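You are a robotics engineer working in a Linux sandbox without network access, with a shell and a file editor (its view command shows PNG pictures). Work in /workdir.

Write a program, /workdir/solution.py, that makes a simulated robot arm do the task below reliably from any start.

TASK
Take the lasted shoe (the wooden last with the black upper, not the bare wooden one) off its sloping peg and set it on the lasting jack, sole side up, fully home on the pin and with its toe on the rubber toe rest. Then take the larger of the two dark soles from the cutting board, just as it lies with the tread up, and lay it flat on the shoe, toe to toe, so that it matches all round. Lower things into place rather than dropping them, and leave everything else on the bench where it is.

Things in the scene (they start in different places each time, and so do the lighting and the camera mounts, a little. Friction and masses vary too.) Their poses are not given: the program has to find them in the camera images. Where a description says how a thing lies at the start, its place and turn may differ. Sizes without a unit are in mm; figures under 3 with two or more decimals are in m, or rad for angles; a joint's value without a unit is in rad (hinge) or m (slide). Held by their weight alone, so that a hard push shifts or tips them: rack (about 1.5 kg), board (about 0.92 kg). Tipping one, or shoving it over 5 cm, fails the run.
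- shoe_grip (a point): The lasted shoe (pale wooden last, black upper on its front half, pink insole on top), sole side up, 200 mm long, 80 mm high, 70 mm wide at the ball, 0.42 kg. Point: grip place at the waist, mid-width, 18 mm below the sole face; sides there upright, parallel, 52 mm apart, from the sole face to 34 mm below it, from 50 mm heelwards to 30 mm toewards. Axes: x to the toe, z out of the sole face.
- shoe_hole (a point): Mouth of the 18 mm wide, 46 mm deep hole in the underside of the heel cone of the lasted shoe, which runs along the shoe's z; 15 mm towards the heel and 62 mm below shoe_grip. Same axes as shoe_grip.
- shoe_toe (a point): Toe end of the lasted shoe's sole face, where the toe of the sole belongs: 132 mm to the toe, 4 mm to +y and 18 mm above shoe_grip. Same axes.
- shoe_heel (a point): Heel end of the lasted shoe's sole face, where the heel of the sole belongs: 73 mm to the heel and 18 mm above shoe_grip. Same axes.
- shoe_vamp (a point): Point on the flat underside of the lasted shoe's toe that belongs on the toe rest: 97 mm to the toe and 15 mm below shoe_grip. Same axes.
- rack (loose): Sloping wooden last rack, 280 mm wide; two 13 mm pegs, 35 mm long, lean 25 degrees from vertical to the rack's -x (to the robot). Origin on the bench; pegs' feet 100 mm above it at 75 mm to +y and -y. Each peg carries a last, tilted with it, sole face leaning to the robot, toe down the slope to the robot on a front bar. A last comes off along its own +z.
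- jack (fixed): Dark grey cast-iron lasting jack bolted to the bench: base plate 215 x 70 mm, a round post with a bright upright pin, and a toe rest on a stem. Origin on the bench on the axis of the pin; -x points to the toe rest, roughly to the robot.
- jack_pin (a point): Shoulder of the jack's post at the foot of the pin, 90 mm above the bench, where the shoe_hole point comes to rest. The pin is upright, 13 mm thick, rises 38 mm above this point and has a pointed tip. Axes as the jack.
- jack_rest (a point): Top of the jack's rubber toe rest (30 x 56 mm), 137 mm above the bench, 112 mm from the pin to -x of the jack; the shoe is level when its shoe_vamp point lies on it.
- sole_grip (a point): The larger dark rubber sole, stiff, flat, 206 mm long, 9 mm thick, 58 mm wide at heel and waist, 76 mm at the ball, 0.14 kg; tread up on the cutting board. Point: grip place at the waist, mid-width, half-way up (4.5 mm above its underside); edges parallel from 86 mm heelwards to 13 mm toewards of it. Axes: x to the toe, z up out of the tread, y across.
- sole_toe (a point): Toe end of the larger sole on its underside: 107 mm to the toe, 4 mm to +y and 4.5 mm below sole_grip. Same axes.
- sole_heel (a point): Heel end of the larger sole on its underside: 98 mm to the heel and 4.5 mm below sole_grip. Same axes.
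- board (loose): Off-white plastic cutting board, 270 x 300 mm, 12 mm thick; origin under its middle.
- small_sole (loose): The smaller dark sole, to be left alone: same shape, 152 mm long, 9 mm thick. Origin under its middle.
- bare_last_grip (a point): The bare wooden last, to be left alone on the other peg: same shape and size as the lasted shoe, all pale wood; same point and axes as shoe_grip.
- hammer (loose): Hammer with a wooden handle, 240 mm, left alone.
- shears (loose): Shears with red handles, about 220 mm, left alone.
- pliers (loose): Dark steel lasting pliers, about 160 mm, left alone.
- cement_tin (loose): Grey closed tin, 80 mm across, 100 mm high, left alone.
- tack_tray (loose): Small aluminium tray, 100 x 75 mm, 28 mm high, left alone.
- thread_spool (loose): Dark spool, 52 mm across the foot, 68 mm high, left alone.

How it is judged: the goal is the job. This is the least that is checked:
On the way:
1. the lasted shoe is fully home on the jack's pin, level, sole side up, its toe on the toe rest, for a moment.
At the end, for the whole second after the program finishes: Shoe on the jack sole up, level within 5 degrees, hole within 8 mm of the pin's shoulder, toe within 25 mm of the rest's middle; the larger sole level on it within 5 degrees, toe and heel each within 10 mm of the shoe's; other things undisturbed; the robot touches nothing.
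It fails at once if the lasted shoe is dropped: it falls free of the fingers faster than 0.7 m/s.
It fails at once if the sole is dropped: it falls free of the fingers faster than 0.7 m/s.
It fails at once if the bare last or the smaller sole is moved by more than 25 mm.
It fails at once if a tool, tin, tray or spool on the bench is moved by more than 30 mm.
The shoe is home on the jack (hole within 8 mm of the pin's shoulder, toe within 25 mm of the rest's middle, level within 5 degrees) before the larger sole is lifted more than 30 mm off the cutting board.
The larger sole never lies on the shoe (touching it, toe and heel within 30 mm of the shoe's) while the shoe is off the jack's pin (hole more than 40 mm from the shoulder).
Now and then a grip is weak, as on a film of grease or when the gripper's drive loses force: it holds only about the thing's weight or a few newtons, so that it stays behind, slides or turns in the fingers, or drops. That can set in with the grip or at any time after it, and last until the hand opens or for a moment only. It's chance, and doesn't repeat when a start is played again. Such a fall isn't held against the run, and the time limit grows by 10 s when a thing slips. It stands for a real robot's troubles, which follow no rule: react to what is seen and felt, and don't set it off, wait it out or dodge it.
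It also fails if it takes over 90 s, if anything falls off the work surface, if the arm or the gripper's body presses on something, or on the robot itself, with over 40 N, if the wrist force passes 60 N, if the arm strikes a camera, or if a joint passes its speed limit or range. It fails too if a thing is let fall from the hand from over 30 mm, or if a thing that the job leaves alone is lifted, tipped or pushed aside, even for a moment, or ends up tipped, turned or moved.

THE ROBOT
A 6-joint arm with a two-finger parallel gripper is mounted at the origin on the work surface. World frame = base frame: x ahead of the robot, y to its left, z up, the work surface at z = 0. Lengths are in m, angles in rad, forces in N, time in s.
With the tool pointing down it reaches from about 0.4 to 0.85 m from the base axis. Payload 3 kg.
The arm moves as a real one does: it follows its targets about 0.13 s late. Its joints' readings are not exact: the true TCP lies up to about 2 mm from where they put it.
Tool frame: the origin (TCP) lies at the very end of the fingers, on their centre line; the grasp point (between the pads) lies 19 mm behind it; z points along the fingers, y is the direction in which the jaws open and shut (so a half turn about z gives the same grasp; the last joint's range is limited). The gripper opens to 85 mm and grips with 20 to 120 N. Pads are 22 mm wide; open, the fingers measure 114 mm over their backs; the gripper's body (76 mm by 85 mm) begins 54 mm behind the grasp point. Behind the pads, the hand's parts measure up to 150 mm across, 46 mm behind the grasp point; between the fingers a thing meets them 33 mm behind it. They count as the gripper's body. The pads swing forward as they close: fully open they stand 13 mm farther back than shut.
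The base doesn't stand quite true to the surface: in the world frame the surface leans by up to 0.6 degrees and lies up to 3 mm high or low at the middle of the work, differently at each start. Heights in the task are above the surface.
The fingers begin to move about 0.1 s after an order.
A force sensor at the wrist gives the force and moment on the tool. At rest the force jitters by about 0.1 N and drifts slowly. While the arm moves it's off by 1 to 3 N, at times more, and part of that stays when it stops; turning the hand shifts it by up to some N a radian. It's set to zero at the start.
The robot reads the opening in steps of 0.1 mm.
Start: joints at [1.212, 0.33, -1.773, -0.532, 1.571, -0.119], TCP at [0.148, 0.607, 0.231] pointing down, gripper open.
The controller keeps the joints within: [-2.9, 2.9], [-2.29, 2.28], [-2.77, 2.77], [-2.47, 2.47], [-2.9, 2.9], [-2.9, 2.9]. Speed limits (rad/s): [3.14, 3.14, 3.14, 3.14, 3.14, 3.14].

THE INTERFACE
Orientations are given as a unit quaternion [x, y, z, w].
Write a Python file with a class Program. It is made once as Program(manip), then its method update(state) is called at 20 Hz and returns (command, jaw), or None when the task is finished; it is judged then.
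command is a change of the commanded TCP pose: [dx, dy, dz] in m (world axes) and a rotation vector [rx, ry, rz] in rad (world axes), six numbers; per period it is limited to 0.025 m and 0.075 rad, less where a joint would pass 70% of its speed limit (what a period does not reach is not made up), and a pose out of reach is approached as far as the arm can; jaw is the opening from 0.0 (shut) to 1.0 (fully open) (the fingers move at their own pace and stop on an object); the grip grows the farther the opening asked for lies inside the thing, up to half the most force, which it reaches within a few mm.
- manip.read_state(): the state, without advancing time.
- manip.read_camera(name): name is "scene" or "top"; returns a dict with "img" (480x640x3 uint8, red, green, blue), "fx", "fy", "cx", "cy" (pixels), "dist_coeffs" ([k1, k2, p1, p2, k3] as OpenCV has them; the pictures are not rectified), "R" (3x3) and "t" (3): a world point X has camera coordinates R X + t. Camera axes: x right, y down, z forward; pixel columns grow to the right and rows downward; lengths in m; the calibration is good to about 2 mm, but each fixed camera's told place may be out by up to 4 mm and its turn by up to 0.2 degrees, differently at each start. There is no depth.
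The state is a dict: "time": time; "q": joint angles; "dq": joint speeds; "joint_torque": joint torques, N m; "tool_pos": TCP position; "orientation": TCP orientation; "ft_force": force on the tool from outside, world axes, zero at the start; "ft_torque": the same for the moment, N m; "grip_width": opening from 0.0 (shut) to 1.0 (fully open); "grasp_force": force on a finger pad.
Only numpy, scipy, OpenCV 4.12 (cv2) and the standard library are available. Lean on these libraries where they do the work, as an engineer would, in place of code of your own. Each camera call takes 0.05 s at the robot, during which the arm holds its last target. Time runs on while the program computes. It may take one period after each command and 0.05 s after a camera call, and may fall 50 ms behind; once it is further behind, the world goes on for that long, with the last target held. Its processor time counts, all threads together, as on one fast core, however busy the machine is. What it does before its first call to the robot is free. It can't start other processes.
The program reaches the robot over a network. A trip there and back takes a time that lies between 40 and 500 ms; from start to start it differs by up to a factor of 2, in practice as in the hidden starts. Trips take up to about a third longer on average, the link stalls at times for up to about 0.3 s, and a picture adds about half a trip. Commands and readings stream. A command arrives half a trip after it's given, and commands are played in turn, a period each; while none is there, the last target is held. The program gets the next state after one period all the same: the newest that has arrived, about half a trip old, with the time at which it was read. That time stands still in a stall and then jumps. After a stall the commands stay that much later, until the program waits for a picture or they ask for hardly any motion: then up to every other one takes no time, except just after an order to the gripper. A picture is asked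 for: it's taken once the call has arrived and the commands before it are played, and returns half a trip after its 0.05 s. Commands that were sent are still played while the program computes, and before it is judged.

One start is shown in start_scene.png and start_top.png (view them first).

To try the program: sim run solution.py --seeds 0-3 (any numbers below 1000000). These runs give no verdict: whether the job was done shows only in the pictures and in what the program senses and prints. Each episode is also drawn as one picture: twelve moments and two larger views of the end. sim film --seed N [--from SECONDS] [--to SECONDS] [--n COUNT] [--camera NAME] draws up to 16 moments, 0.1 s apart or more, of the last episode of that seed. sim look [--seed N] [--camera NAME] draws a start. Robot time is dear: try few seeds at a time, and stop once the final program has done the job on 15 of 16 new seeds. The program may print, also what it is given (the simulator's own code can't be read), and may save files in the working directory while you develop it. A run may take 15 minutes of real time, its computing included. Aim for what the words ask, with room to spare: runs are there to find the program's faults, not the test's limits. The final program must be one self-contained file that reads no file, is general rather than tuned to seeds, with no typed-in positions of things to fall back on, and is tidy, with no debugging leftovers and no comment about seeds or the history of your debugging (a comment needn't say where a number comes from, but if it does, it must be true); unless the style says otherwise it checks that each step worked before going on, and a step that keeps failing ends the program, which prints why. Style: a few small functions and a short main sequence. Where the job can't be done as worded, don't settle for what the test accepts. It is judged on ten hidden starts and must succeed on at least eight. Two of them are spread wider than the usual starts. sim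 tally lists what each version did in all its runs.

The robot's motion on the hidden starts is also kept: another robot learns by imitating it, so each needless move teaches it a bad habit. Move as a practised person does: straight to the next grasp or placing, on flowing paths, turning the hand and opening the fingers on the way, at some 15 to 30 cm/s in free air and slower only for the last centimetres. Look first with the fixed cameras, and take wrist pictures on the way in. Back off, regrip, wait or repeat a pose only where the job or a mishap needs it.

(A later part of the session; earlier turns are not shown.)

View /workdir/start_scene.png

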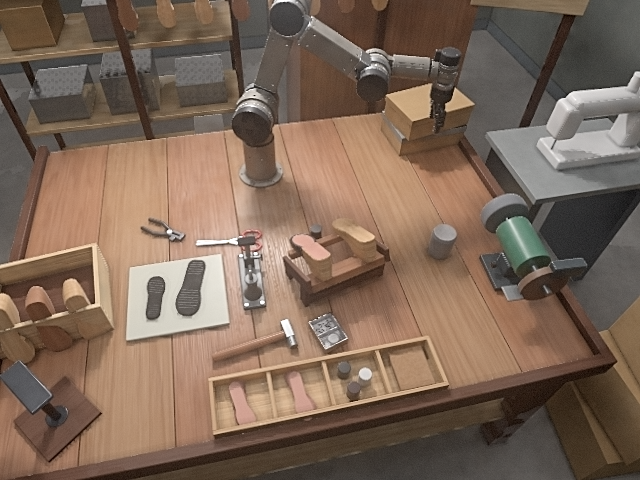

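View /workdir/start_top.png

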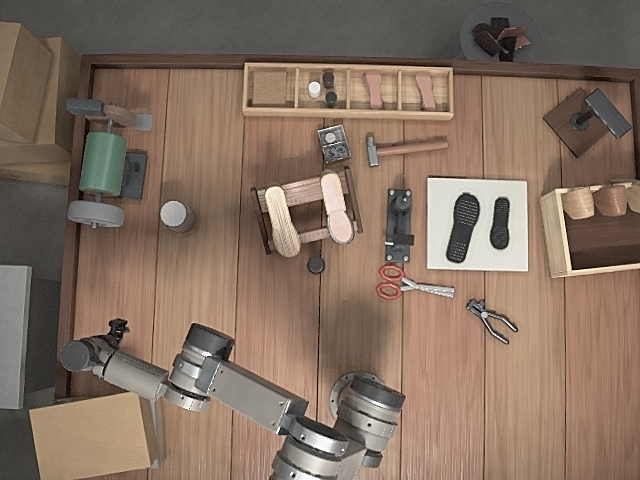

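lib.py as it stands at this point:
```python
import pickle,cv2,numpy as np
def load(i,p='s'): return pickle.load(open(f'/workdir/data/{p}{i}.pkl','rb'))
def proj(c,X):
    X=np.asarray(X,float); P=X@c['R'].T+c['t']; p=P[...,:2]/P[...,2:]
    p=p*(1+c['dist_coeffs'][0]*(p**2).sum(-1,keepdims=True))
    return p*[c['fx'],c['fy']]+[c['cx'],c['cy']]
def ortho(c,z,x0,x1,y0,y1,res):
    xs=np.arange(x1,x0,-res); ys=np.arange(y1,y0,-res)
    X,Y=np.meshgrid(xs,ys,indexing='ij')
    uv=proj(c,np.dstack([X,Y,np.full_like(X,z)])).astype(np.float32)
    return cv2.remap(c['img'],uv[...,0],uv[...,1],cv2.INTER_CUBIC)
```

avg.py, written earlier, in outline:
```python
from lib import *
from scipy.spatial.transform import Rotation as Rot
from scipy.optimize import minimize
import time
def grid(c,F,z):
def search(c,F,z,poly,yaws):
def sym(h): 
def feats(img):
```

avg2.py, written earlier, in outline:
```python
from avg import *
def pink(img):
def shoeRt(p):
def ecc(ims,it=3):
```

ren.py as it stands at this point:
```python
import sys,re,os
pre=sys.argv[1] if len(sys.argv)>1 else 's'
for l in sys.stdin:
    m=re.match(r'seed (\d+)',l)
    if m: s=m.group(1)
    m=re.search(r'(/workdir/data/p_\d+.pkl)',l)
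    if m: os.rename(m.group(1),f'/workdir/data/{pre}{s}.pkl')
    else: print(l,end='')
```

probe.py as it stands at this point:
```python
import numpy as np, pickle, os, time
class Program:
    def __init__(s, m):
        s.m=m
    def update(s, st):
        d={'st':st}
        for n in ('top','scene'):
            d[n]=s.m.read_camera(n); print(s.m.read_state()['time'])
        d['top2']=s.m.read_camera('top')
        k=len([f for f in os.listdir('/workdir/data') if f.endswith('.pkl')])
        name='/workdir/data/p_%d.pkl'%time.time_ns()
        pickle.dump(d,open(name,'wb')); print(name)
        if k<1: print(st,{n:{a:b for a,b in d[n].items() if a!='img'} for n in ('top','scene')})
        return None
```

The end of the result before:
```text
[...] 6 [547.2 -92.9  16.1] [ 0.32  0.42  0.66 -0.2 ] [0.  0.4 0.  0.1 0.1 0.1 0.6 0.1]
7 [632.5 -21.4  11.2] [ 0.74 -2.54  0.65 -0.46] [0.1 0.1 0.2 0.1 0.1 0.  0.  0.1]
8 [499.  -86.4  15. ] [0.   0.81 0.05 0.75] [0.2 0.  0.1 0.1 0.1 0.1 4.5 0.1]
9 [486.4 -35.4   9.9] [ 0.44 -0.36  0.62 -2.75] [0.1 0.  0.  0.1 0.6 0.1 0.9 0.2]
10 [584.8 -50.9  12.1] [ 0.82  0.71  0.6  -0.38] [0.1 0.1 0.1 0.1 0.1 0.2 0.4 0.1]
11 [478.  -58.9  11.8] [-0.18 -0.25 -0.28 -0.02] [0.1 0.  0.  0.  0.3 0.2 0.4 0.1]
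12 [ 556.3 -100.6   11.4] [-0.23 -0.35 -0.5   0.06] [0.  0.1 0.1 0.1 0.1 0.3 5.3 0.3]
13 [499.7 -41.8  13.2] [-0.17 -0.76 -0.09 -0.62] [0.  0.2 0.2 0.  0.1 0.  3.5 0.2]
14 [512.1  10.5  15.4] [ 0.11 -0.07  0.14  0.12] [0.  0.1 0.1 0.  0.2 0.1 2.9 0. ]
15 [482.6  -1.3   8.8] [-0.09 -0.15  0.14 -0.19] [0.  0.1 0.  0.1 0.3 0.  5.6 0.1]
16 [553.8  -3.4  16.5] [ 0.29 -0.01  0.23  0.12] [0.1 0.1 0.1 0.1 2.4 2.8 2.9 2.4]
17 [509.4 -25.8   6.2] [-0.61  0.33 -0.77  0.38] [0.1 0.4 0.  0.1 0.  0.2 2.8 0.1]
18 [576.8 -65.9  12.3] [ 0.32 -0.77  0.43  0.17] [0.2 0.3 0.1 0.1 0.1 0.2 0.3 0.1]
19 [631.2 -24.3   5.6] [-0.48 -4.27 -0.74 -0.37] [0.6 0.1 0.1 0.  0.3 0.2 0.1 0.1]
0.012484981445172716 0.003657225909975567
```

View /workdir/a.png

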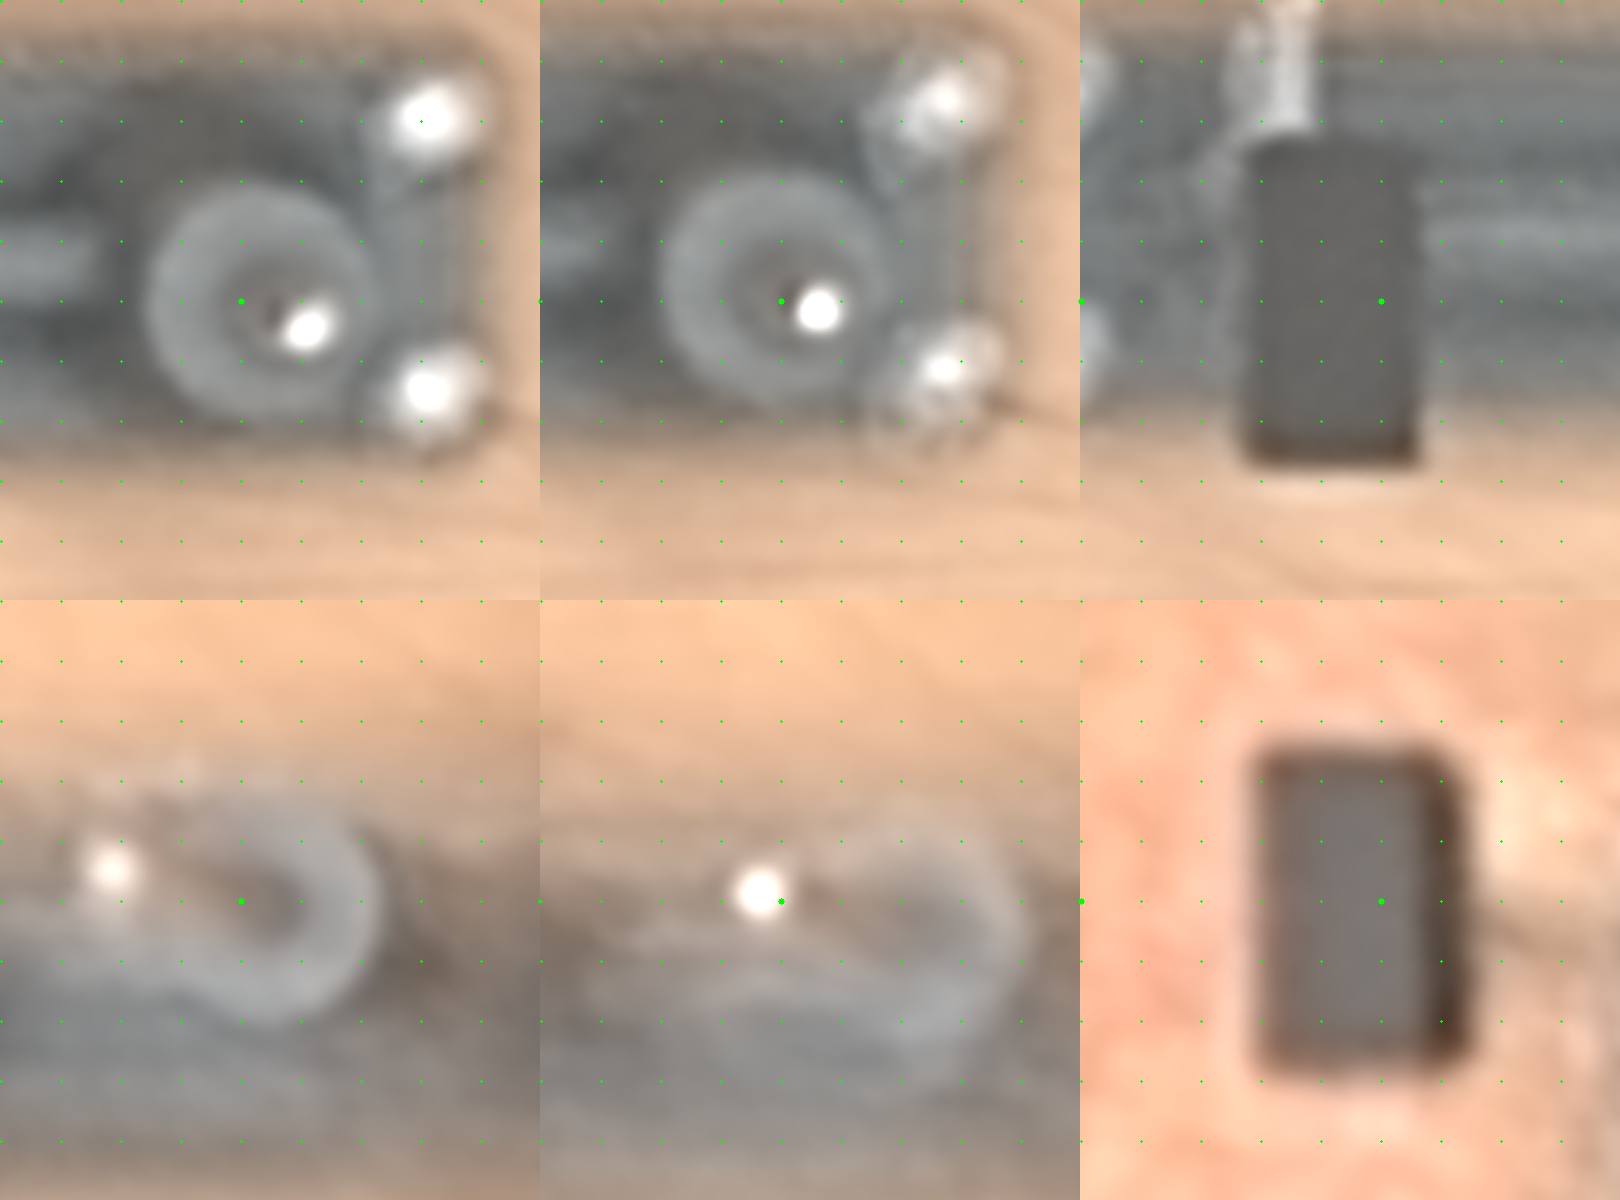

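```bash
cd /workdir; cat > per.py <<'E'
import cv2
import numpy as np
from scipy.ndimage import map_coordinates
from scipy.optimize import least_squares
from scipy.spatial.transform import Rotation

MM = 1e-3
SLOPE = np.radians(25)

def rot(pose):
    return Rotation.from_euler("ZYX", pose[3:]).as_matrix()

def at(pose, points):
    return np.asarray(points) @ rot(pose).T + pose[:3]

def outline(corners, z, step=4):
    p = np.array(list(corners) + [corners[0]], float)
    s = np.r_[0, np.cumsum(np.linalg.norm(np.diff(p, axis=0), axis=1))]
    def walk(d):
        d = d % s[-1]
        return np.c_[np.interp(d, s, p[:, 0]), np.interp(d, s, p[:, 1]), np.full(len(d), z)] * MM
    d = np.arange(0, s[-1], step)
    return np.array([walk(d), walk(d + 2) - walk(d - 2)])

def pink(r, g, b): return 0.5 * np.log(r) + 3 * np.log(np.minimum(b / g, 0.95))
def grey(r, g, b): return np.clip(np.log(b / r), -0.35, 0) - 0.15 * np.log(g)
def light(r, g, b): return b / 100
def dark(r, g, b): return -r / 100

# counter-clockwise
INS=[(-70,0),(-68,-12),(-62,-20),(-53,-25),(-45,-26),(0,-26),(37,-26),(39,-21),(50,-23),(65,-25.5),(80,-26),(93,-24),(105,-19),(116,-11),(124,3),(117,17),(107,25),(95,29),(80,29),(65,26),(50,22),(39,20),(37,26),(0,26),(-45,26),(-53,25),(-62,20),(-68,12)]
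SOL=[(-98,0),(-97,-13),(-90,-23),(-79,-29),(-30,-29),(14,-29),(28,-32),(42,-35),(58,-36),(74,-34),(88,-28),(99,-18),(106,-6),(107,4),(105,17),(97,29),(84,37),(70,40),(55,40),(42,37),(28,33),(14,29),(-30,29),(-79,29),(-90,23),(-97,13)]
PLATE=[(-162,-35),(53,-35),(53,35),(-162,35)]
ring=np.exp(1j*np.linspace(0,2*np.pi,12,endpoint=False))*6.5
BOLTS=np.concatenate([outline(np.c_[x+ring.real,y+ring.imag],15,3) for x in (41.5,-150.5) for y in (24,-24)],1)

def project(cam, X):
    p = X @ cam["R"].T + cam["t"]
    p = p[..., :2] / p[..., 2:]
    p = p * (1 + cam["dist_coeffs"][0] * (p * p).sum(-1, keepdims=True))
    return p * [cam["fx"], cam["fy"]] + [cam["cx"], cam["cy"]]

def shade(cam, feature):
    return feature(*np.moveaxis(cam["img"].astype(np.float32) + 8, 2, 0))

def sample(img, uv):
    return map_coordinates(img, [uv[..., 1], uv[..., 0]], order=1, mode="nearest")

def edges(cam, img, model, pose, reach):
    uv = project(cam, at(pose, model[0]))
    t = project(cam, at(pose, model[0] + model[1])) - uv
    n = np.c_[-t[:, 1], t[:, 0]] / np.linalg.norm(t, axis=1)[:, None]
    step = lambda p: sample(img, p - 0.8*n) - sample(img, p + 0.8*n)
    shifts = np.mgrid[-reach:reach + 1, -reach:reach + 1].reshape(2, -1, 1).transpose(1, 2, 0)
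    uv = uv + shifts[np.clip(step(uv + shifts), -0.3, 0.3).sum(1).argmax()]
    line = uv + np.linspace(-2, 2, 33)[:, None, None] * n
    s = step(line)
    k = s.argmax(0)
    good = (s.max(0) > 0.12) & (k > 0) & (k < 32)
    return line[k, np.arange(len(k))], n * good[:, None]

def fit(cams, feature, model, guess, sigma):
    imgs = [cv2.GaussianBlur(shade(c, feature), (0, 0), 0.6) for c in cams]
    prior = np.r_[sigma, np.full(2 * len(cams), 0.7)]
    x = np.zeros(len(prior))
    for reach in (5, 2, 2):
        seen = [edges(c, i, model, guess + x[:6] * sigma, reach) for c, i in zip(cams, imgs)]
        def misfit(x):
            X = at(guess + x[:6] * sigma, model[0])
            return np.array([((project(c, X) + e - uv) * n).sum(1) for c, e, (uv, n) in zip(cams, (x * prior)[6:].reshape(-1, 2), seen)])
        x = least_squares(lambda x: np.r_[misfit(x).ravel() / .5, x], x, loss="soft_l1", ftol=1e-4).x
    r=misfit(x); ok=np.array([n.any(1) for _,n in seen])
    return guess + x[:6] * sigma, (ok&(abs(r)<.8)).mean(1), np.where(ok,r,np.nan), (x*prior)[6:]
E
cat > t1.py <<'E'
from per import *
from lib import load
from avg import view
from avg2 import ticks
import pickle,time
P=pickle.load(open('coarse.pk','rb'))
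INSOLE=outline(INS,18);SOLE=outline(SOL,3)
R=[[],[],[]];V=[[],[],[],[]]
for i in range(20):
    d=load(i);cams=[d['top'],d['scene']];a,b,s=P[i];t=time.time()
    g=np.array([a[1],a[2],.15,a[3],SLOPE,0]); g[:2]-=(at(g,[0,0,.018])-g[:3])[:2]
    A=fit(cams,light,INSOLE,g,np.array([.02,.02,.003,.1,.02,.01]))
    g=np.array([b[1],b[2],0,b[3],0,0]); g[:3]=at(g,[-.007,0,0])
    B=fit(cams,light,BOLTS,g,np.array([.02,.02,.003,.1,.005,.005]))
    C=fit(cams,dark,SOLE,np.array([s[1],s[2],.0165,s[3],0,0]),np.array([.02,.02,.003,.1,.005,.005]))
    print(i,*[f"| z {x[0][2]*1e3:.1f} p {np.degrees(x[0][4]):.1f} r {np.degrees(x[0][5]):.1f} {np.round(x[1],2)} {np.round(x[3],1)}" for x in (A,B,C)],round(time.time()-t,2))
    for k,x in enumerate((A,B,C)):R[k].append(x[2])
    for k in (0,1):
      for j,x,z,x0 in ((0,A,.018,-.1),(2,C,.003,-.125)):
        c=dict(cams[k]);c['cx']+=x[3][2*k];c['cy']+=x[3][2*k+1]
        V[j+k].append(view(c,rot(x[0]),x[0][:3],(x0,x0+.26),(-.05,.05),z))
o=[]
for j,M,x0 in ((0,INSOLE,-.1),(1,INSOLE,-.1),(2,SOLE,-.125),(3,SOLE,-.125)):
    im=ticks(np.mean(V[j],0),(x0,0),(-.05,.05))[:,:1560].copy()
    for p in M[0]: cv2.circle(im,(int((p[0]-x0)*6000+1.5),int((.05-p[1])*6000+1.5)),2,(0,0,255),-1)
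    o.append(im[30:-30])
cv2.imwrite('a.png',np.vstack(o))
E
OMP_NUM_THREADS=1 python3 t1.py
```

View /workdir/a.png

```text
0 | z 159.5 p 24.3 r -0.6 [0.97 0.97] [-0.2 -0.6 -0.3 -1. ] | z 3.8 p -0.1 r 0.0 [1.   0.75] [ 0.  -1.9 -0.1 -1.8] | z 41.4 p -1.6 r 0.1 [0.99 1.  ] [-0.4  2.4 -0.5  1.3] 0.09
1 | z 150.2 p 24.0 r -1.8 [0.89 0.98] [-1.1  0.4 -0.8  2.1] | z -2.8 p 0.4 r 0.1 [1. 1.] [-1.8  0.8 -0.4  0.4] | z 18.2 p -2.7 r 0.3 [0.67 0.98] [-1.2  1.7 -1.3  0.2] 0.09
2 | z 161.8 p 24.4 r -1.0 [0.89 0.97] [0.1 0.5 0.3 1.2] | z 0.2 p -0.9 r 0.0 [1.   0.82] [ 0.6 -1.1  0.8 -0.7] | z 34.3 p -0.8 r 0.1 [0.98 0.99] [0.7 1.3 0.4 2.8] 0.08
3 | z 156.8 p 24.3 r -0.2 [0.91 0.89] [0.2 1.5 0.2 1.6] | z 0.8 p -0.3 r 0.0 [1.   0.71] [0.4 0.2 0.4 0.3] | z 42.7 p 0.2 r 0.3 [0.97 0.45] [-0.2  0.1 -0.2  3.2] 0.08
4 | z 151.3 p 24.2 r -0.9 [0.88 0.99] [ 0.4  0.1  0.3 -0.6] | z 4.2 p 0.3 r 0.1 [1.   0.82] [ 0.3  0.1  0.  -0.6] | z 38.1 p -1.5 r 0.1 [0.98 0.98] [ 0.2  4.9 -0.2  1.4] 0.08
5 | z 154.4 p 24.6 r -1.9 [1.   0.99] [-0.3  0.4 -0.5  0.4] | z 0.8 p -0.1 r 0.1 [1.   0.98] [-0.2  0.2 -0.5 -0.1] | z 35.6 p -1.1 r 0.3 [0.97 0.98] [-0.4  5.5 -1.3  2.2] 0.07
6 | z 150.2 p 24.3 r -0.7 [0.86 0.92] [0.2 0.3 0.5 0.4] | z 1.2 p 0.3 r 0.1 [1.   0.95] [ 0.4  0.3  0.6 -0.1] | z 55.9 p -1.6 r 0.3 [1. 1.] [0.2 4.4 0.1 6.9] 0.08
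7 | z 168.2 p 24.2 r -0.2 [0.87 0.88] [0.4 2.2 0.5 2.1] | z 2.7 p 0.0 r 0.1 [1.   0.77] [ 0.4 -0.5  0.4 -0.8] | z 42.6 p 0.2 r -2.2 [0.47 1.  ] [1.8 2.3 0.8 0.6] 0.07
8 | z 149.6 p 24.1 r -1.1 [0.88 0.99] [-0.1  1.5 -0.   1.3] | z 0.3 p 0.2 r 0.1 [1.   0.93] [-0.1  0.8  0.2  0.6] | z 44.8 p 0.2 r -2.7 [0.41 0.96] [0.4 0.5 1.7 0.1] 0.08
9 | z 155.5 p 24.2 r -0.7 [0.97 0.99] [0.1 0.3 0.  0.2] | z 0.4 p -0.1 r 0.0 [1.   0.96] [ 0.4 -0.7  0.6 -1.3] | z 47.8 p 0.4 r -2.5 [0.97 1.  ] [0.5 6.9 0.3 1. ] 0.08
10 | z 148.9 p 23.9 r -1.6 [0.61 0.96] [0.3 0.3 1.2 0.1] | z -1.2 p 0.2 r 0.1 [0.96 0.91] [0.6 0.5 1.  0.1] | z 38.2 p -1.6 r 0.1 [0.97 1.  ] [0.3 6.1 0.2 2.2] 0.09
11 | z 151.2 p 24.2 r -1.9 [0.96 0.98] [-0.4  0.5 -0.4  1.6] | z -0.6 p 0.1 r -0.0 [1. 1.] [-0.3  0.1 -0.3  0.2] | z 37.4 p -0.1 r -0.4 [0.95 0.65] [-0.4 -0.3 -0.7  5.4] 0.08
12 | z 152.4 p 24.7 r -0.9 [0.96 0.9 ] [-0.6  0.6 -0.5  1.8] | z -1.0 p -0.4 r -0.0 [1.   0.88] [-0.3 -0.  -0.2  0.4] | z 29.7 p -0.0 r -3.7 [0.97 0.83] [-0.5  0.2 -0.9  3.5] 0.08
13 | z 154.1 p 24.2 r -0.5 [1.   0.97] [-0.4  0.3 -0.5  0.6] | z 1.2 p 0.0 r 0.0 [1.   0.77] [-0.1 -0.3 -0.4 -0.4] | z 38.7 p -0.1 r -1.6 [0.97 0.7 ] [-0.4 -0.1 -0.4  4.1] 0.09
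14 | z 164.5 p 24.4 r -1.8 [0.94 0.83] [0.1 0.6 0.3 4. ] | z 0.1 p -0.3 r -0.1 [1.   0.82] [ 0.2 -0.2  0.1  0.1] | z 58.6 p -0.6 r 1.3 [0.99 1.  ] [-0.3  6.4 -0.3  5.9] 0.1
15 | z 151.7 p 24.2 r -1.8 [0.96 0.95] [-0.2  0.8 -0.1  1.6] | z -3.2 p -0.0 r 0.0 [1.  0.7] [-0.1  0.1  0.   0.3] | z 17.9 p -1.2 r -0.0 [0.59 1.  ] [-0.3 -0.5 -1.  -1.8] 0.08
16 | z 155.7 p 24.2 r -1.2 [0.97 0.97] [0.7 1.5 2.2 1.3] | z 1.3 p -0.0 r 0.0 [1.  0.8] [1.8 0.2 1.3 0.1] | z 40.1 p 0.3 r 0.6 [1.  0.5] [1.5 0.  1.4 4. ] 0.09
17 | z 154.0 p 24.3 r -1.5 [0.98 0.99] [-0.6  0.7 -0.7  3. ] | z -1.9 p -0.2 r 0.1 [1.   0.75] [-0.8  0.5 -0.7  1.6] | z 40.5 p 1.0 r -1.7 [1.   0.93] [-1.6  5.2 -1.1  5.5] 0.08
18 | z 147.9 p 25.6 r -0.2 [0.96 0.97] [0.2 0.3 0.4 0.3] | z -0.3 p -0.3 r 0.0 [1.   0.95] [ 0.2 -0.1  0.4  0.1] | z 27.7 p -1.4 r 0.3 [0.72 0.98] [-0.1  3.  -0.3  0.5] 0.07
19 | z 156.9 p 25.2 r -0.6 [0.95 0.89] [-0.5  0.  -0.7  0.3] | z -0.5 p -0.3 r 0.0 [0.98 0.91] [-0.4 -1.9 -1.  -0.3] | z 35.7 p -0.5 r 3.4 [1. 1.] [-1.   4.2 -0.9  0.7] 0.08
```

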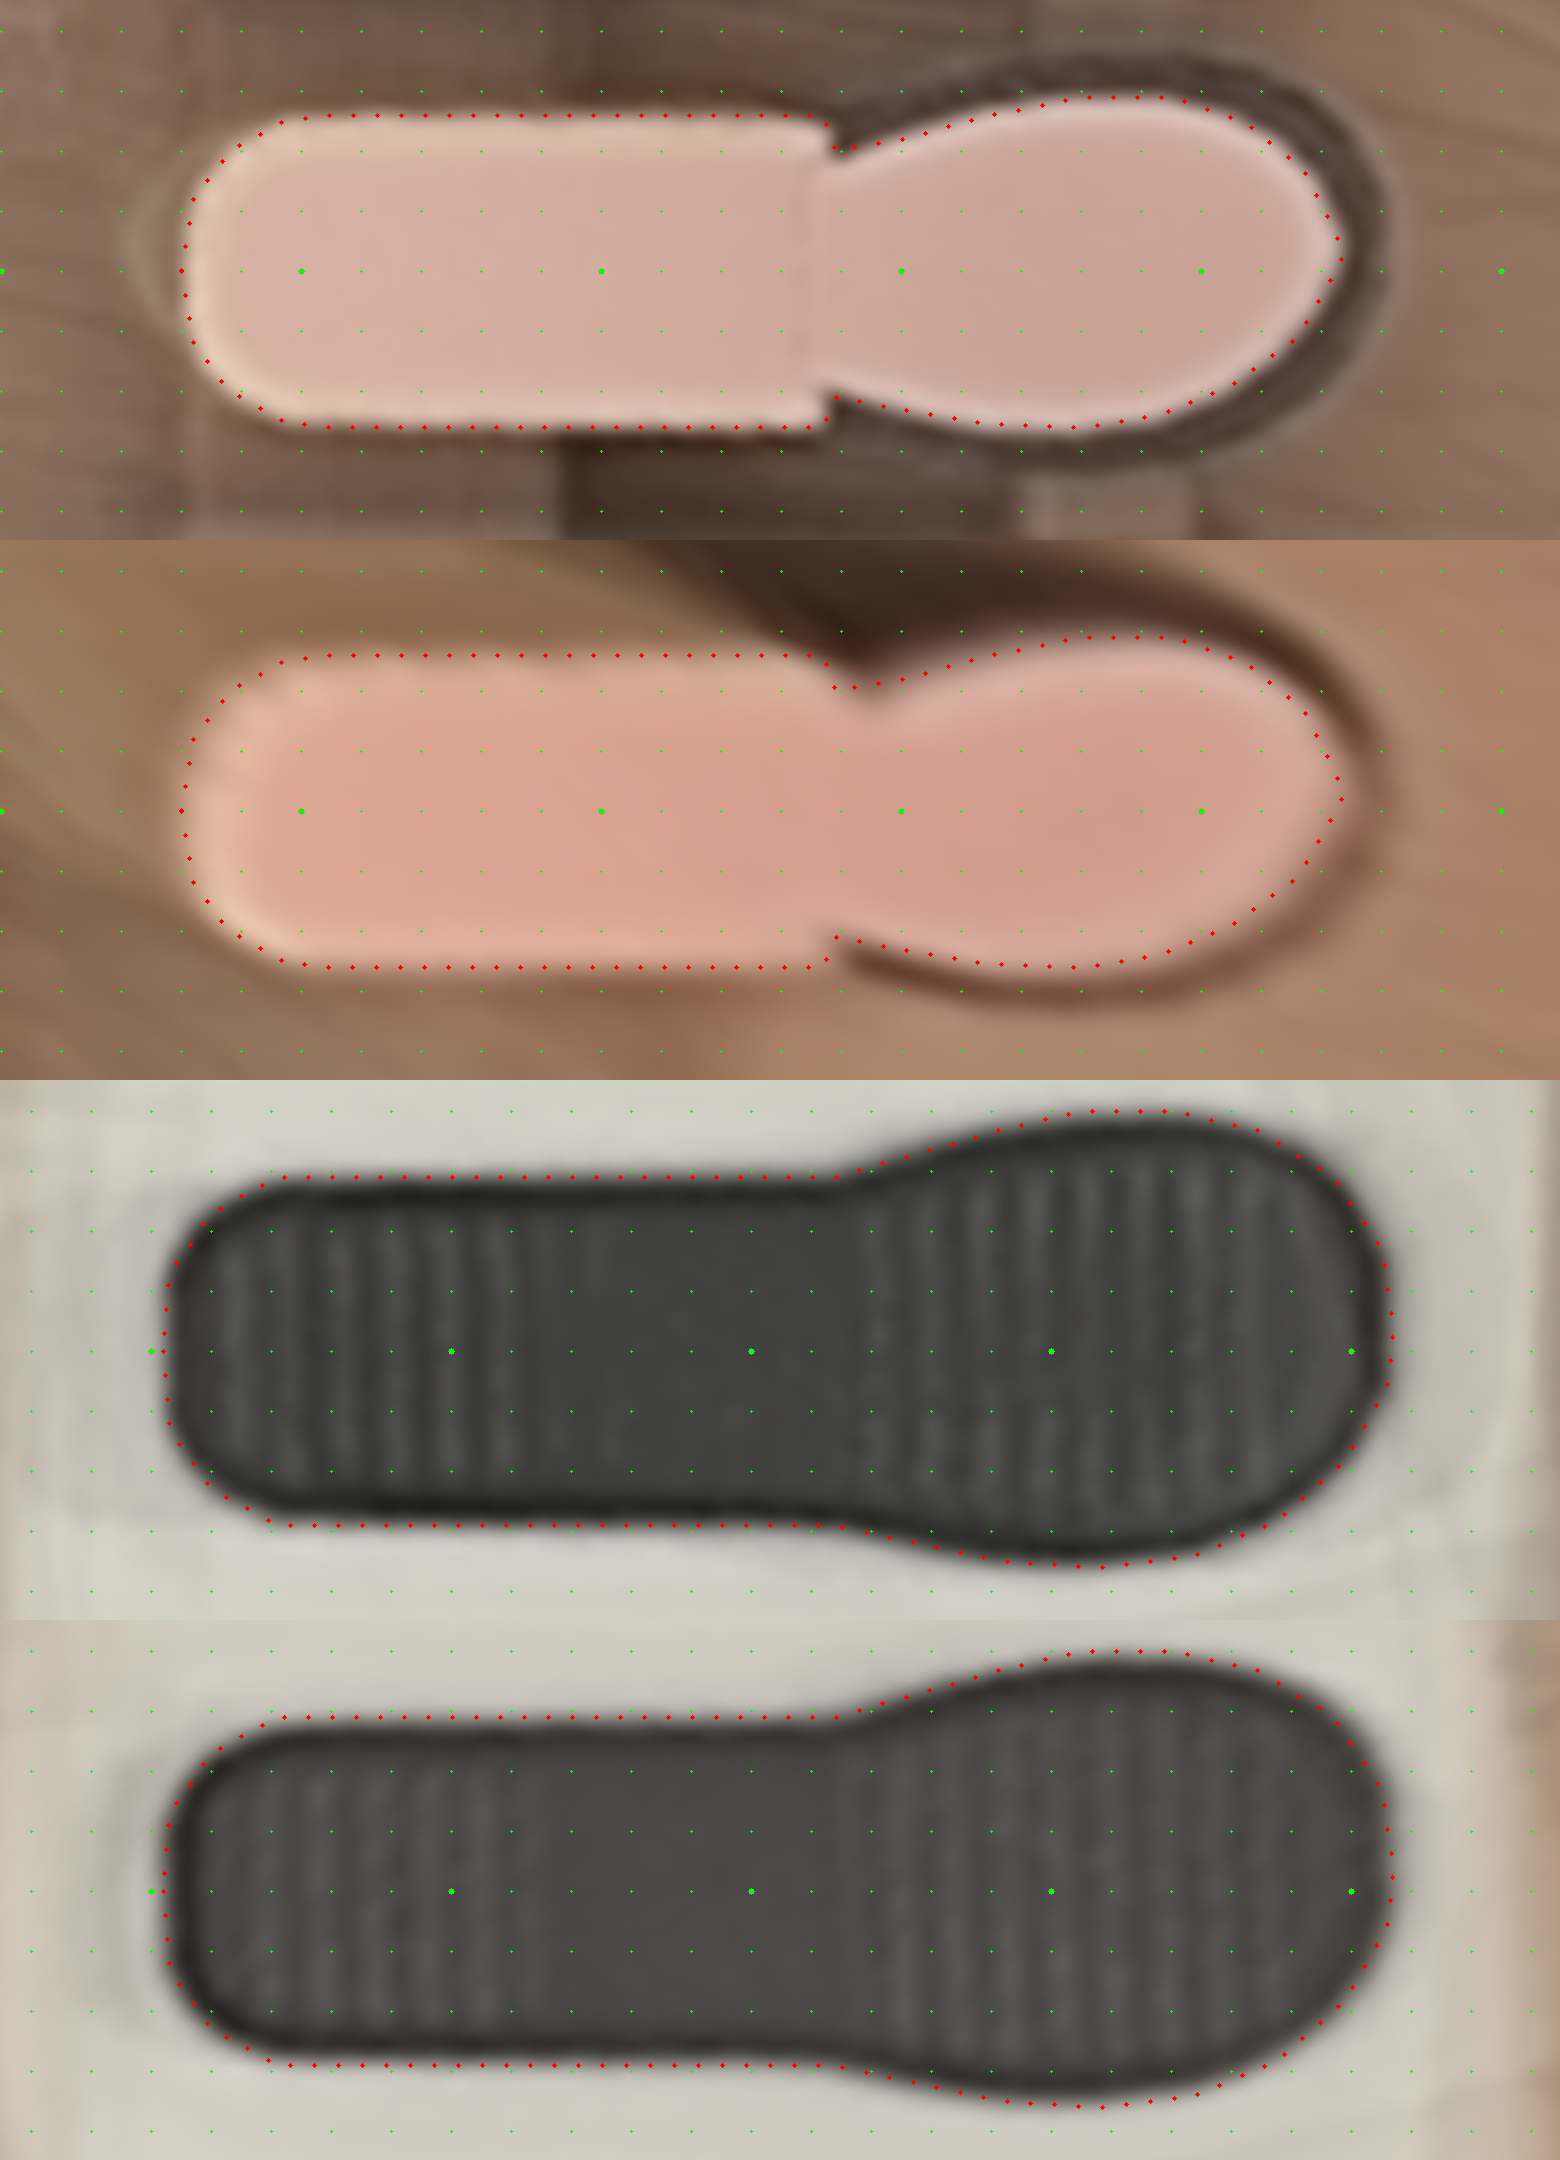

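```bash
cd /workdir; cat > solution.py <<'E'
"""Set the lasted shoe on the jack, then lay the larger sole on it.

A pose is [x, y, z, yaw, pitch, roll] with z up. The hand's pose is that of the
TCP, with its z pointing back along the fingers.
"""
import cv2
import numpy as np
from scipy.ndimage import map_coordinates
from scipy.optimize import least_squares
from scipy.spatial.transform import Rotation

MM, DT = 1e-3, 0.05
SLOPE = np.radians(25)
STROKE = 85 * MM
TOOL = np.diag([-1.0, 1.0, -1.0])


class Failure(Exception):
    pass


# ---------------------------------------------------------------- geometry

def rot(pose):
    return Rotation.from_euler("ZYX", pose[3:]).as_matrix()


def at(pose, points):
    return np.asarray(points) @ rot(pose).T + pose[:3]


def moved(pose, x=0, y=0, z=0):
    """The pose shifted along its own axes, in mm."""
    return np.r_[at(pose, np.array([x, y, z]) * MM), pose[3:]]


def wrap(angle):
    return (angle + np.pi) % (2 * np.pi) - np.pi


def outline(corners, z, step=4):
    """Points and tangents along a counter-clockwise polygon given in mm."""
    p = np.array([*corners, corners[0]], float)
    s = np.r_[0, np.cumsum(np.linalg.norm(np.diff(p, axis=0), axis=1))]

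    def walk(d):
        return np.c_[np.interp(d % s[-1], s, p[:, 0]), np.interp(d % s[-1], s, p[:, 1]), np.full(len(d), z)] * MM
    d = np.arange(0, s[-1], step)
    return np.array([walk(d), walk(d + 2) - walk(d - 2)])


INSOLE = outline([(-70, 0), (-68, -12), (-62, -20), (-53, -25), (-45, -26), (37, -26), (39, -21), (50, -23),
                  (65, -25.5), (80, -26), (93, -24), (105, -19), (116, -11), (124, 3), (117, 17), (107, 25),
                  (95, 29), (80, 29), (65, 26), (50, 22), (39, 20), (37, 26), (-45, 26), (-53, 25), (-62, 20),
                  (-68, 12)], 18)
SOLE = outline([(-98, 0), (-97, -13), (-90, -23), (-79, -29), (14, -29), (28, -32), (42, -35), (58, -36),
                (74, -34), (88, -28), (99, -18), (106, -6), (107, 4), (105, 17), (97, 29), (84, 37), (70, 40),
                (55, 40), (42, 37), (28, 33), (14, 29), (-79, 29), (-90, 23), (-97, 13)], 0)
PLATE = outline([(-162, -35), (53, -35), (53, 35), (-162, 35)], 12)
BOLTS = np.hstack([outline([(x + 6.5 * np.cos(a), y + 6.5 * np.sin(a)) for a in np.arange(12) * np.pi / 6], 15, 3)
                   for x in (41.5, -150.5) for y in (24, -24)])


# ------------------------------------------------------------------ vision

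def pink(r, g, b):
    return 0.5 * np.log(r) + 3 * np.log(np.minimum(b / g, 0.95))


def grey(r, g, b):
    return np.clip(np.log(b / r), -0.35, 0) - 0.15 * np.log(g)


def light(r, g, b):
    return b / 100


def dark(r, g, b):
    return -np.log(r)


def shade(cam, feature):
    return cv2.GaussianBlur(feature(*cv2.split(cam["img"].astype(np.float32) + 8)), (0, 0), 0.6)


def project(cam, points):
    p = points @ cam["R"].T + cam["t"]
    p = p[..., :2] / p[..., 2:]
    p = p * (1 + cam["dist_coeffs"][0] * (p * p).sum(-1, keepdims=True))
    return p * [cam["fx"], cam["fy"]] + [cam["cx"], cam["cy"]] + cam["shift"]


def sample(img, uv):
    return map_coordinates(img, [uv[..., 1], uv[..., 0]], order=1, mode="nearest")


def search(cam, feature, model, z, yaws, pitch=0.0):
    """Coarse pose: where on the bench the outline stands out most from its surroundings."""
    cell, half = 4 * MM, 45
    x, y = np.meshgrid(np.arange(0.25, 0.92, cell), np.arange(-0.7, 0.7, cell))
    plan = sample(shade(cam, feature), project(cam, np.dstack([x, y, np.full_like(x, z)])))
    found = []
    for yaw in np.radians(yaws):
        corners = at(np.array([0, 0, 0, yaw, pitch, 0]), model[0])[:, :2] / cell + half
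        inside = cv2.fillPoly(np.zeros((2 * half + 1,) * 2, np.float32), [np.int32(corners * 16)], 1, shift=4)
        rim = cv2.dilate(inside, np.ones((5, 5))) - inside
        _, score, _, (i, j) = cv2.minMaxLoc(cv2.filter2D(plan, -1, inside / inside.sum() - rim / rim.sum()))
        found.append((score, x[j, i], y[j, i], z, yaw, pitch, 0))
    return np.array(max(found)[1:])


def edges(cam, img, model, pose, reach):
    """The picture's edge next to each outline point, and its normal (zero if there is none)."""
    uv = project(cam, at(pose, model[0]))
    along = project(cam, at(pose, model[0] + model[1])) - uv
    normal = along[:, ::-1] * [-1, 1] / np.linalg.norm(along, axis=1, keepdims=True)

    def contrast(p):
        return sample(img, p - 0.8 * normal) - sample(img, p + 0.8 * normal)
    shifts = np.mgrid[-reach:reach + 1, -reach:reach + 1].reshape(2, -1).T[:, None]
    uv = uv + shifts[np.clip(contrast(uv + shifts), -0.3, 0.3).sum(1).argmax()]
    line = uv + np.linspace(-2, 2, 33)[:, None, None] * normal
    strength = contrast(line)
    k = strength.argmax(0)
    return line[k, np.arange(len(k))], normal * ((strength.max(0) > 0.12) & (k % 32 > 0))[:, None]


def fit(cams, feature, model, guess, spread, slack=0.7):
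    imgs = [shade(cam, feature) for cam in cams]
    x = np.zeros(6 + 2 * len(cams))

    def misfit(x):
        points = at(guess + x[:6] * spread, model[0])
        return np.array([((project(cam, points) + slack * shift - uv) * normal).sum(1)
                         for cam, shift, (uv, normal) in zip(cams, x[6:].reshape(-1, 2), seen)])
    for reach in (5, 2, 1):
        seen = [edges(cam, img, model, guess + x[:6] * spread, reach) for cam, img in zip(cams, imgs)]
        x = least_squares(lambda x: np.r_[0.4 * np.arcsinh(1.5 * misfit(x)).ravel(), x], x, ftol=1e-4).x
    matched = (abs(misfit(x)) < 1) & [normal.any(1) for _, normal in seen]
    return guess + x[:6] * spread, matched.mean(1), slack * x[6:].reshape(-1, 2)


FLAT = np.array([0.02, 0.02, 0.003, 0.1, 0.005, 0.005])


# ------------------------------------------------------------------- robot

def pads(width):
    """How far the fingertips stand behind the TCP at an opening, both in mm."""
    return 13 * (width / 85) ** 2.4


class Robot:
    def __init__(self, manip, state):
        self.manip, self.state, self.jaw = manip, state, 1.0
        self.target = self.pose()
        self.shifts = {"top": 0, "scene": 0}

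    def pose(self):
        turn = Rotation.from_quat(self.state["orientation"]) * Rotation.from_matrix(TOOL)
        return np.r_[self.state["tool_pos"], turn.as_euler("ZYX")]

    def look(self):
        return [dict(self.manip.read_camera(name), shift=shift) for name, shift in self.shifts.items()]

    def step(self, target):
        turn = Rotation.from_matrix(rot(target) @ rot(self.target).T).as_rotvec()
        command, self.target = np.r_[target[:3] - self.target[:3], turn], target
        self.state = yield command, self.jaw

    def wait(self, seconds):
        for _ in range(round(seconds / DT)):
            yield from self.step(self.target)

    def move(self, *poses, speed=0.3, overlap=0.45):
        start, legs = self.target, np.diff([self.target, *poses], axis=0)
        length, turn = np.linalg.norm(legs[:, :3], axis=1), np.linalg.norm(legs[:, 3:], axis=1)
        span = np.max([1.5 * length / speed, 1.5 * turn / 1.3, 2.6 * np.sqrt(length), 0.3 + 0 * turn], axis=0)
        begin = np.r_[0, np.cumsum(span[:-1] - overlap * np.minimum(span[:-1], span[1:]))]
        for t in np.arange(DT, begin[-1] + span[-1] + DT, DT):
            s = np.clip((t - begin) / span, 0, 1)
            yield from self.step(start + (s * s * (3 - 2 * s)) @ legs)

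    def press(self, depth, force, speed=0.012):
        zero = self.state["ft_force"]
        for _ in range(int(depth * MM / speed / DT)):
            if (self.state["ft_force"] - zero)[2] > force or np.linalg.norm(self.state["ft_force"] - zero)>20:
                return True
            yield from self.step(self.target - [0, 0, speed * DT, 0, 0, 0])

    def facing(self, pose):
        return np.r_[pose[:3], wrap(pose[3]-np.pi)+np.pi, pose[4:]]


def job(robot):
    cams = robot.look()
    jack = search(cams[0], grey, PLATE, 0.012, range(-60, 61, 4))
    jack[2] = 0
    jack, q, shifts = fit(cams, light, BOLTS, jack, FLAT)
    for cam, name, s in zip(cams, robot.shifts, shifts):
        cam["shift"] = robot.shifts[name] = s
    shoe = search(cams[0], pink, INSOLE, 0.15+jack[2], range(120, 241, 4), SLOPE)
    shoe, q2, _ = fit(cams, light, INSOLE, shoe, FLAT * [1, 1, .7, 1, 2, 1])
    sole = search(cams[0], dark, SOLE, 0.0165+jack[2], range(0, 360, 5))
    sole, q3, _ = fit(cams, dark, SOLE, sole, FLAT)
    print(np.round(jack,4), q, shifts, np.round(shoe,4), q2, np.round(sole,4), q3)
    robot.target[3] %= 2*np.pi
    grip = moved(shoe, z=-19 - pads(52) + 2)
    yield from robot.move(moved(grip, z=110), grip)
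    yield from robot.wait(.6)
    robot.look()
    robot.jaw = 0.3
    yield from robot.wait(1.5)
    seat = moved(np.r_[jack[:3], jack[3] + np.pi, 0, 0], x=15, z=152 - 19 - pads(52) + 2)
    yield from robot.move(moved(grip, z=135), moved(seat, z=120), moved(seat, z=48))
    robot.look()
    yield from robot.wait(.6)
    print((yield from robot.press(58, 10, .015)))
    yield from robot.wait(1)
    robot.look()
    robot.jaw = 0.9
    yield from robot.wait(1)
    grip = moved(np.r_[sole[:4], 0, 0], z=-4.5 - pads(76) + 10)
    grip[3] = wrap(grip[3]-np.pi)+np.pi
    yield from robot.move(moved(seat, z=90), moved(grip, z=150), grip)
    robot.look()
    yield from robot.wait(.5)
    print((yield from robot.press(20, 4, .008)))
    yield from robot.wait(.6)
    yield from robot.move(moved(robot.target, z=6))
    robot.jaw = 0.3
    yield from robot.wait(1.2)
    lay = moved(seat, x=25, z=37+12)
    yield from robot.move(moved(grip, z=190), moved(lay, z=40), lay)
    robot.look()
    print((yield from robot.press(25, 4, .01)))
    yield from robot.wait(.6)
    robot.jaw = 0.9
    yield from robot.wait(1)
    yield from robot.move(moved(lay, z=70))
    robot.look()


class Program:
    def __init__(self, manip):
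        self.manip, self.steps = manip, None

    def update(self, state):
        try:
            if self.steps is None:
                self.steps = job(Robot(self.manip, state))
                return next(self.steps)
            return self.steps.send(state)
        except Failure as why:
            print("Giving up:", why)
        except StopIteration:
            pass
E
cat > wrap.txt <<'E'

import pickle, time as _t
_P = Program
class _M:
    def __init__(s, m, L): s.m, s.L = m, L
    def read_state(s): return s.m.read_state()
    def read_camera(s, n):
        c = s.m.read_camera(n); s.L['pics'].append((n, len(s.L['log']), c, s.m.read_state())); return c
class Program:
    def __init__(s, m):
        s.L = {'pics': [], 'log': []}; s.p = _P(_M(m, s.L)); s.name='/workdir/data/p_%d.pkl' % _t.time_ns(); print(s.name)
    def update(s, st):
        try: r = s.p.update(st)
        except Exception:
            pickle.dump(s.L, open(s.name, 'wb')); raise
        s.L['log'].append((st, r))
        if r is None or len(s.L['log'])%40==0: pickle.dump(s.L, open(s.name, 'wb'))
        return r
E
cat > go.sh <<'E'
cd /workdir; cat ${2:-solution.py} wrap.txt > dev.py; sim run dev.py --seeds $1 | python3 ren.py r
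E
cat > plot.py <<'E'
from lib import *
import sys
def plot(seed,t0=0,t1=99):
    L=load(seed,'r')['log']; L=[l for l in L if l[1] is not None]
    t=np.array([s['time'] for s,_ in L]); g=lambda k:np.array([s[k] for s,_ in L])
    cmd=np.cumsum([r[0][:3] for _,r in L],0)+L[0][0]['tool_pos']
    rows=[('pos',g('tool_pos')*1e3),('cmd-pos',np.clip((cmd-g('tool_pos'))*1e3,-10,10)),('F',g('ft_force')),('M',g('ft_torque')),('w,jaw,gf',np.c_[g('grip_width')*85,[r[1]*85 for _,r in L],g('grasp_force')]),('speed',np.c_[[np.linalg.norm(r[0][:3])*2e3 for _,r in L]])]
    m=(t>=t0)&(t<=t1); t=t[m]; W,H=1800,230; out=[]
    X=lambda x:(x-t[0])/(t[-1]-t[0])*(W-70)+60
    for n,a in rows:
        a=a[m]; im=np.full((H,W,3),255,np.uint8); lo,hi=a.min(),a.max()+1e-6; Y=lambda y:H-12-(y-lo)/(hi-lo)*(H-24)
        for s in range(int(t[0])+1,int(t[-1])+1): cv2.line(im,(int(X(s)),0),(int(X(s)),H),(225,)*3); cv2.putText(im,str(s),(int(X(s)),H-2),0,.4,0)
        for y in np.linspace(lo,hi,5): cv2.putText(im,'%.2f'%y,(0,int(Y(y))+4),0,.4,0)
        cv2.line(im,(60,int(Y(0))),(W,int(Y(0))),(190,)*3)
        for k in range(a.shape[1]): cv2.polylines(im,[np.int32(np.c_[X(t),Y(a[:,k])])],False,[(0,0,255),(0,160,0),(255,0,0)][k],1,cv2.LINE_AA)
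        cv2.putText(im,n,(70,15),0,.6,0); out.append(im)
    cv2.imwrite('p.png',np.vstack(out))
plot(sys.argv[1],*map(float,sys.argv[2:]))
E
time bash go.sh 0; python3 plot.py 0; ls pics
```

View /workdir/p.png

```text
seed 0: ran (34.22 s, 0.45 s of it while the program computed)
  peaks (forces smoothed over 0.04 s; joint_speed as a share of its limit): {'wrist_N': 52.36, 'joint_speed': 0.36}
  printed:
    [ 6.766e-01  1.258e-01  5.600e-03  3.156e-01  3.000e-04 -1.000e-04] [1.         0.71428571] [[ 0.09116598 -1.11281363]
     [-0.16461462 -1.29117457]] [ 5.4470e-01  2.8750e-01  1.5600e-01  3.1832e+00  4.3060e-01 -5.0000e-04] [0.98245614 0.98245614] [ 5.1590e-01 -2.0510e-01  2.2800e-02  2.9959e+00 -1.6000e-03  2.0000e-04] [1.         0.89430894]
    True
    True
    True
seed 0 drawn, picture: /workdir/pics/film_21_0.png
1 run
film_21_0.png

real	0m57.710s
user	0m0.055s
sys	0m0.017s
```

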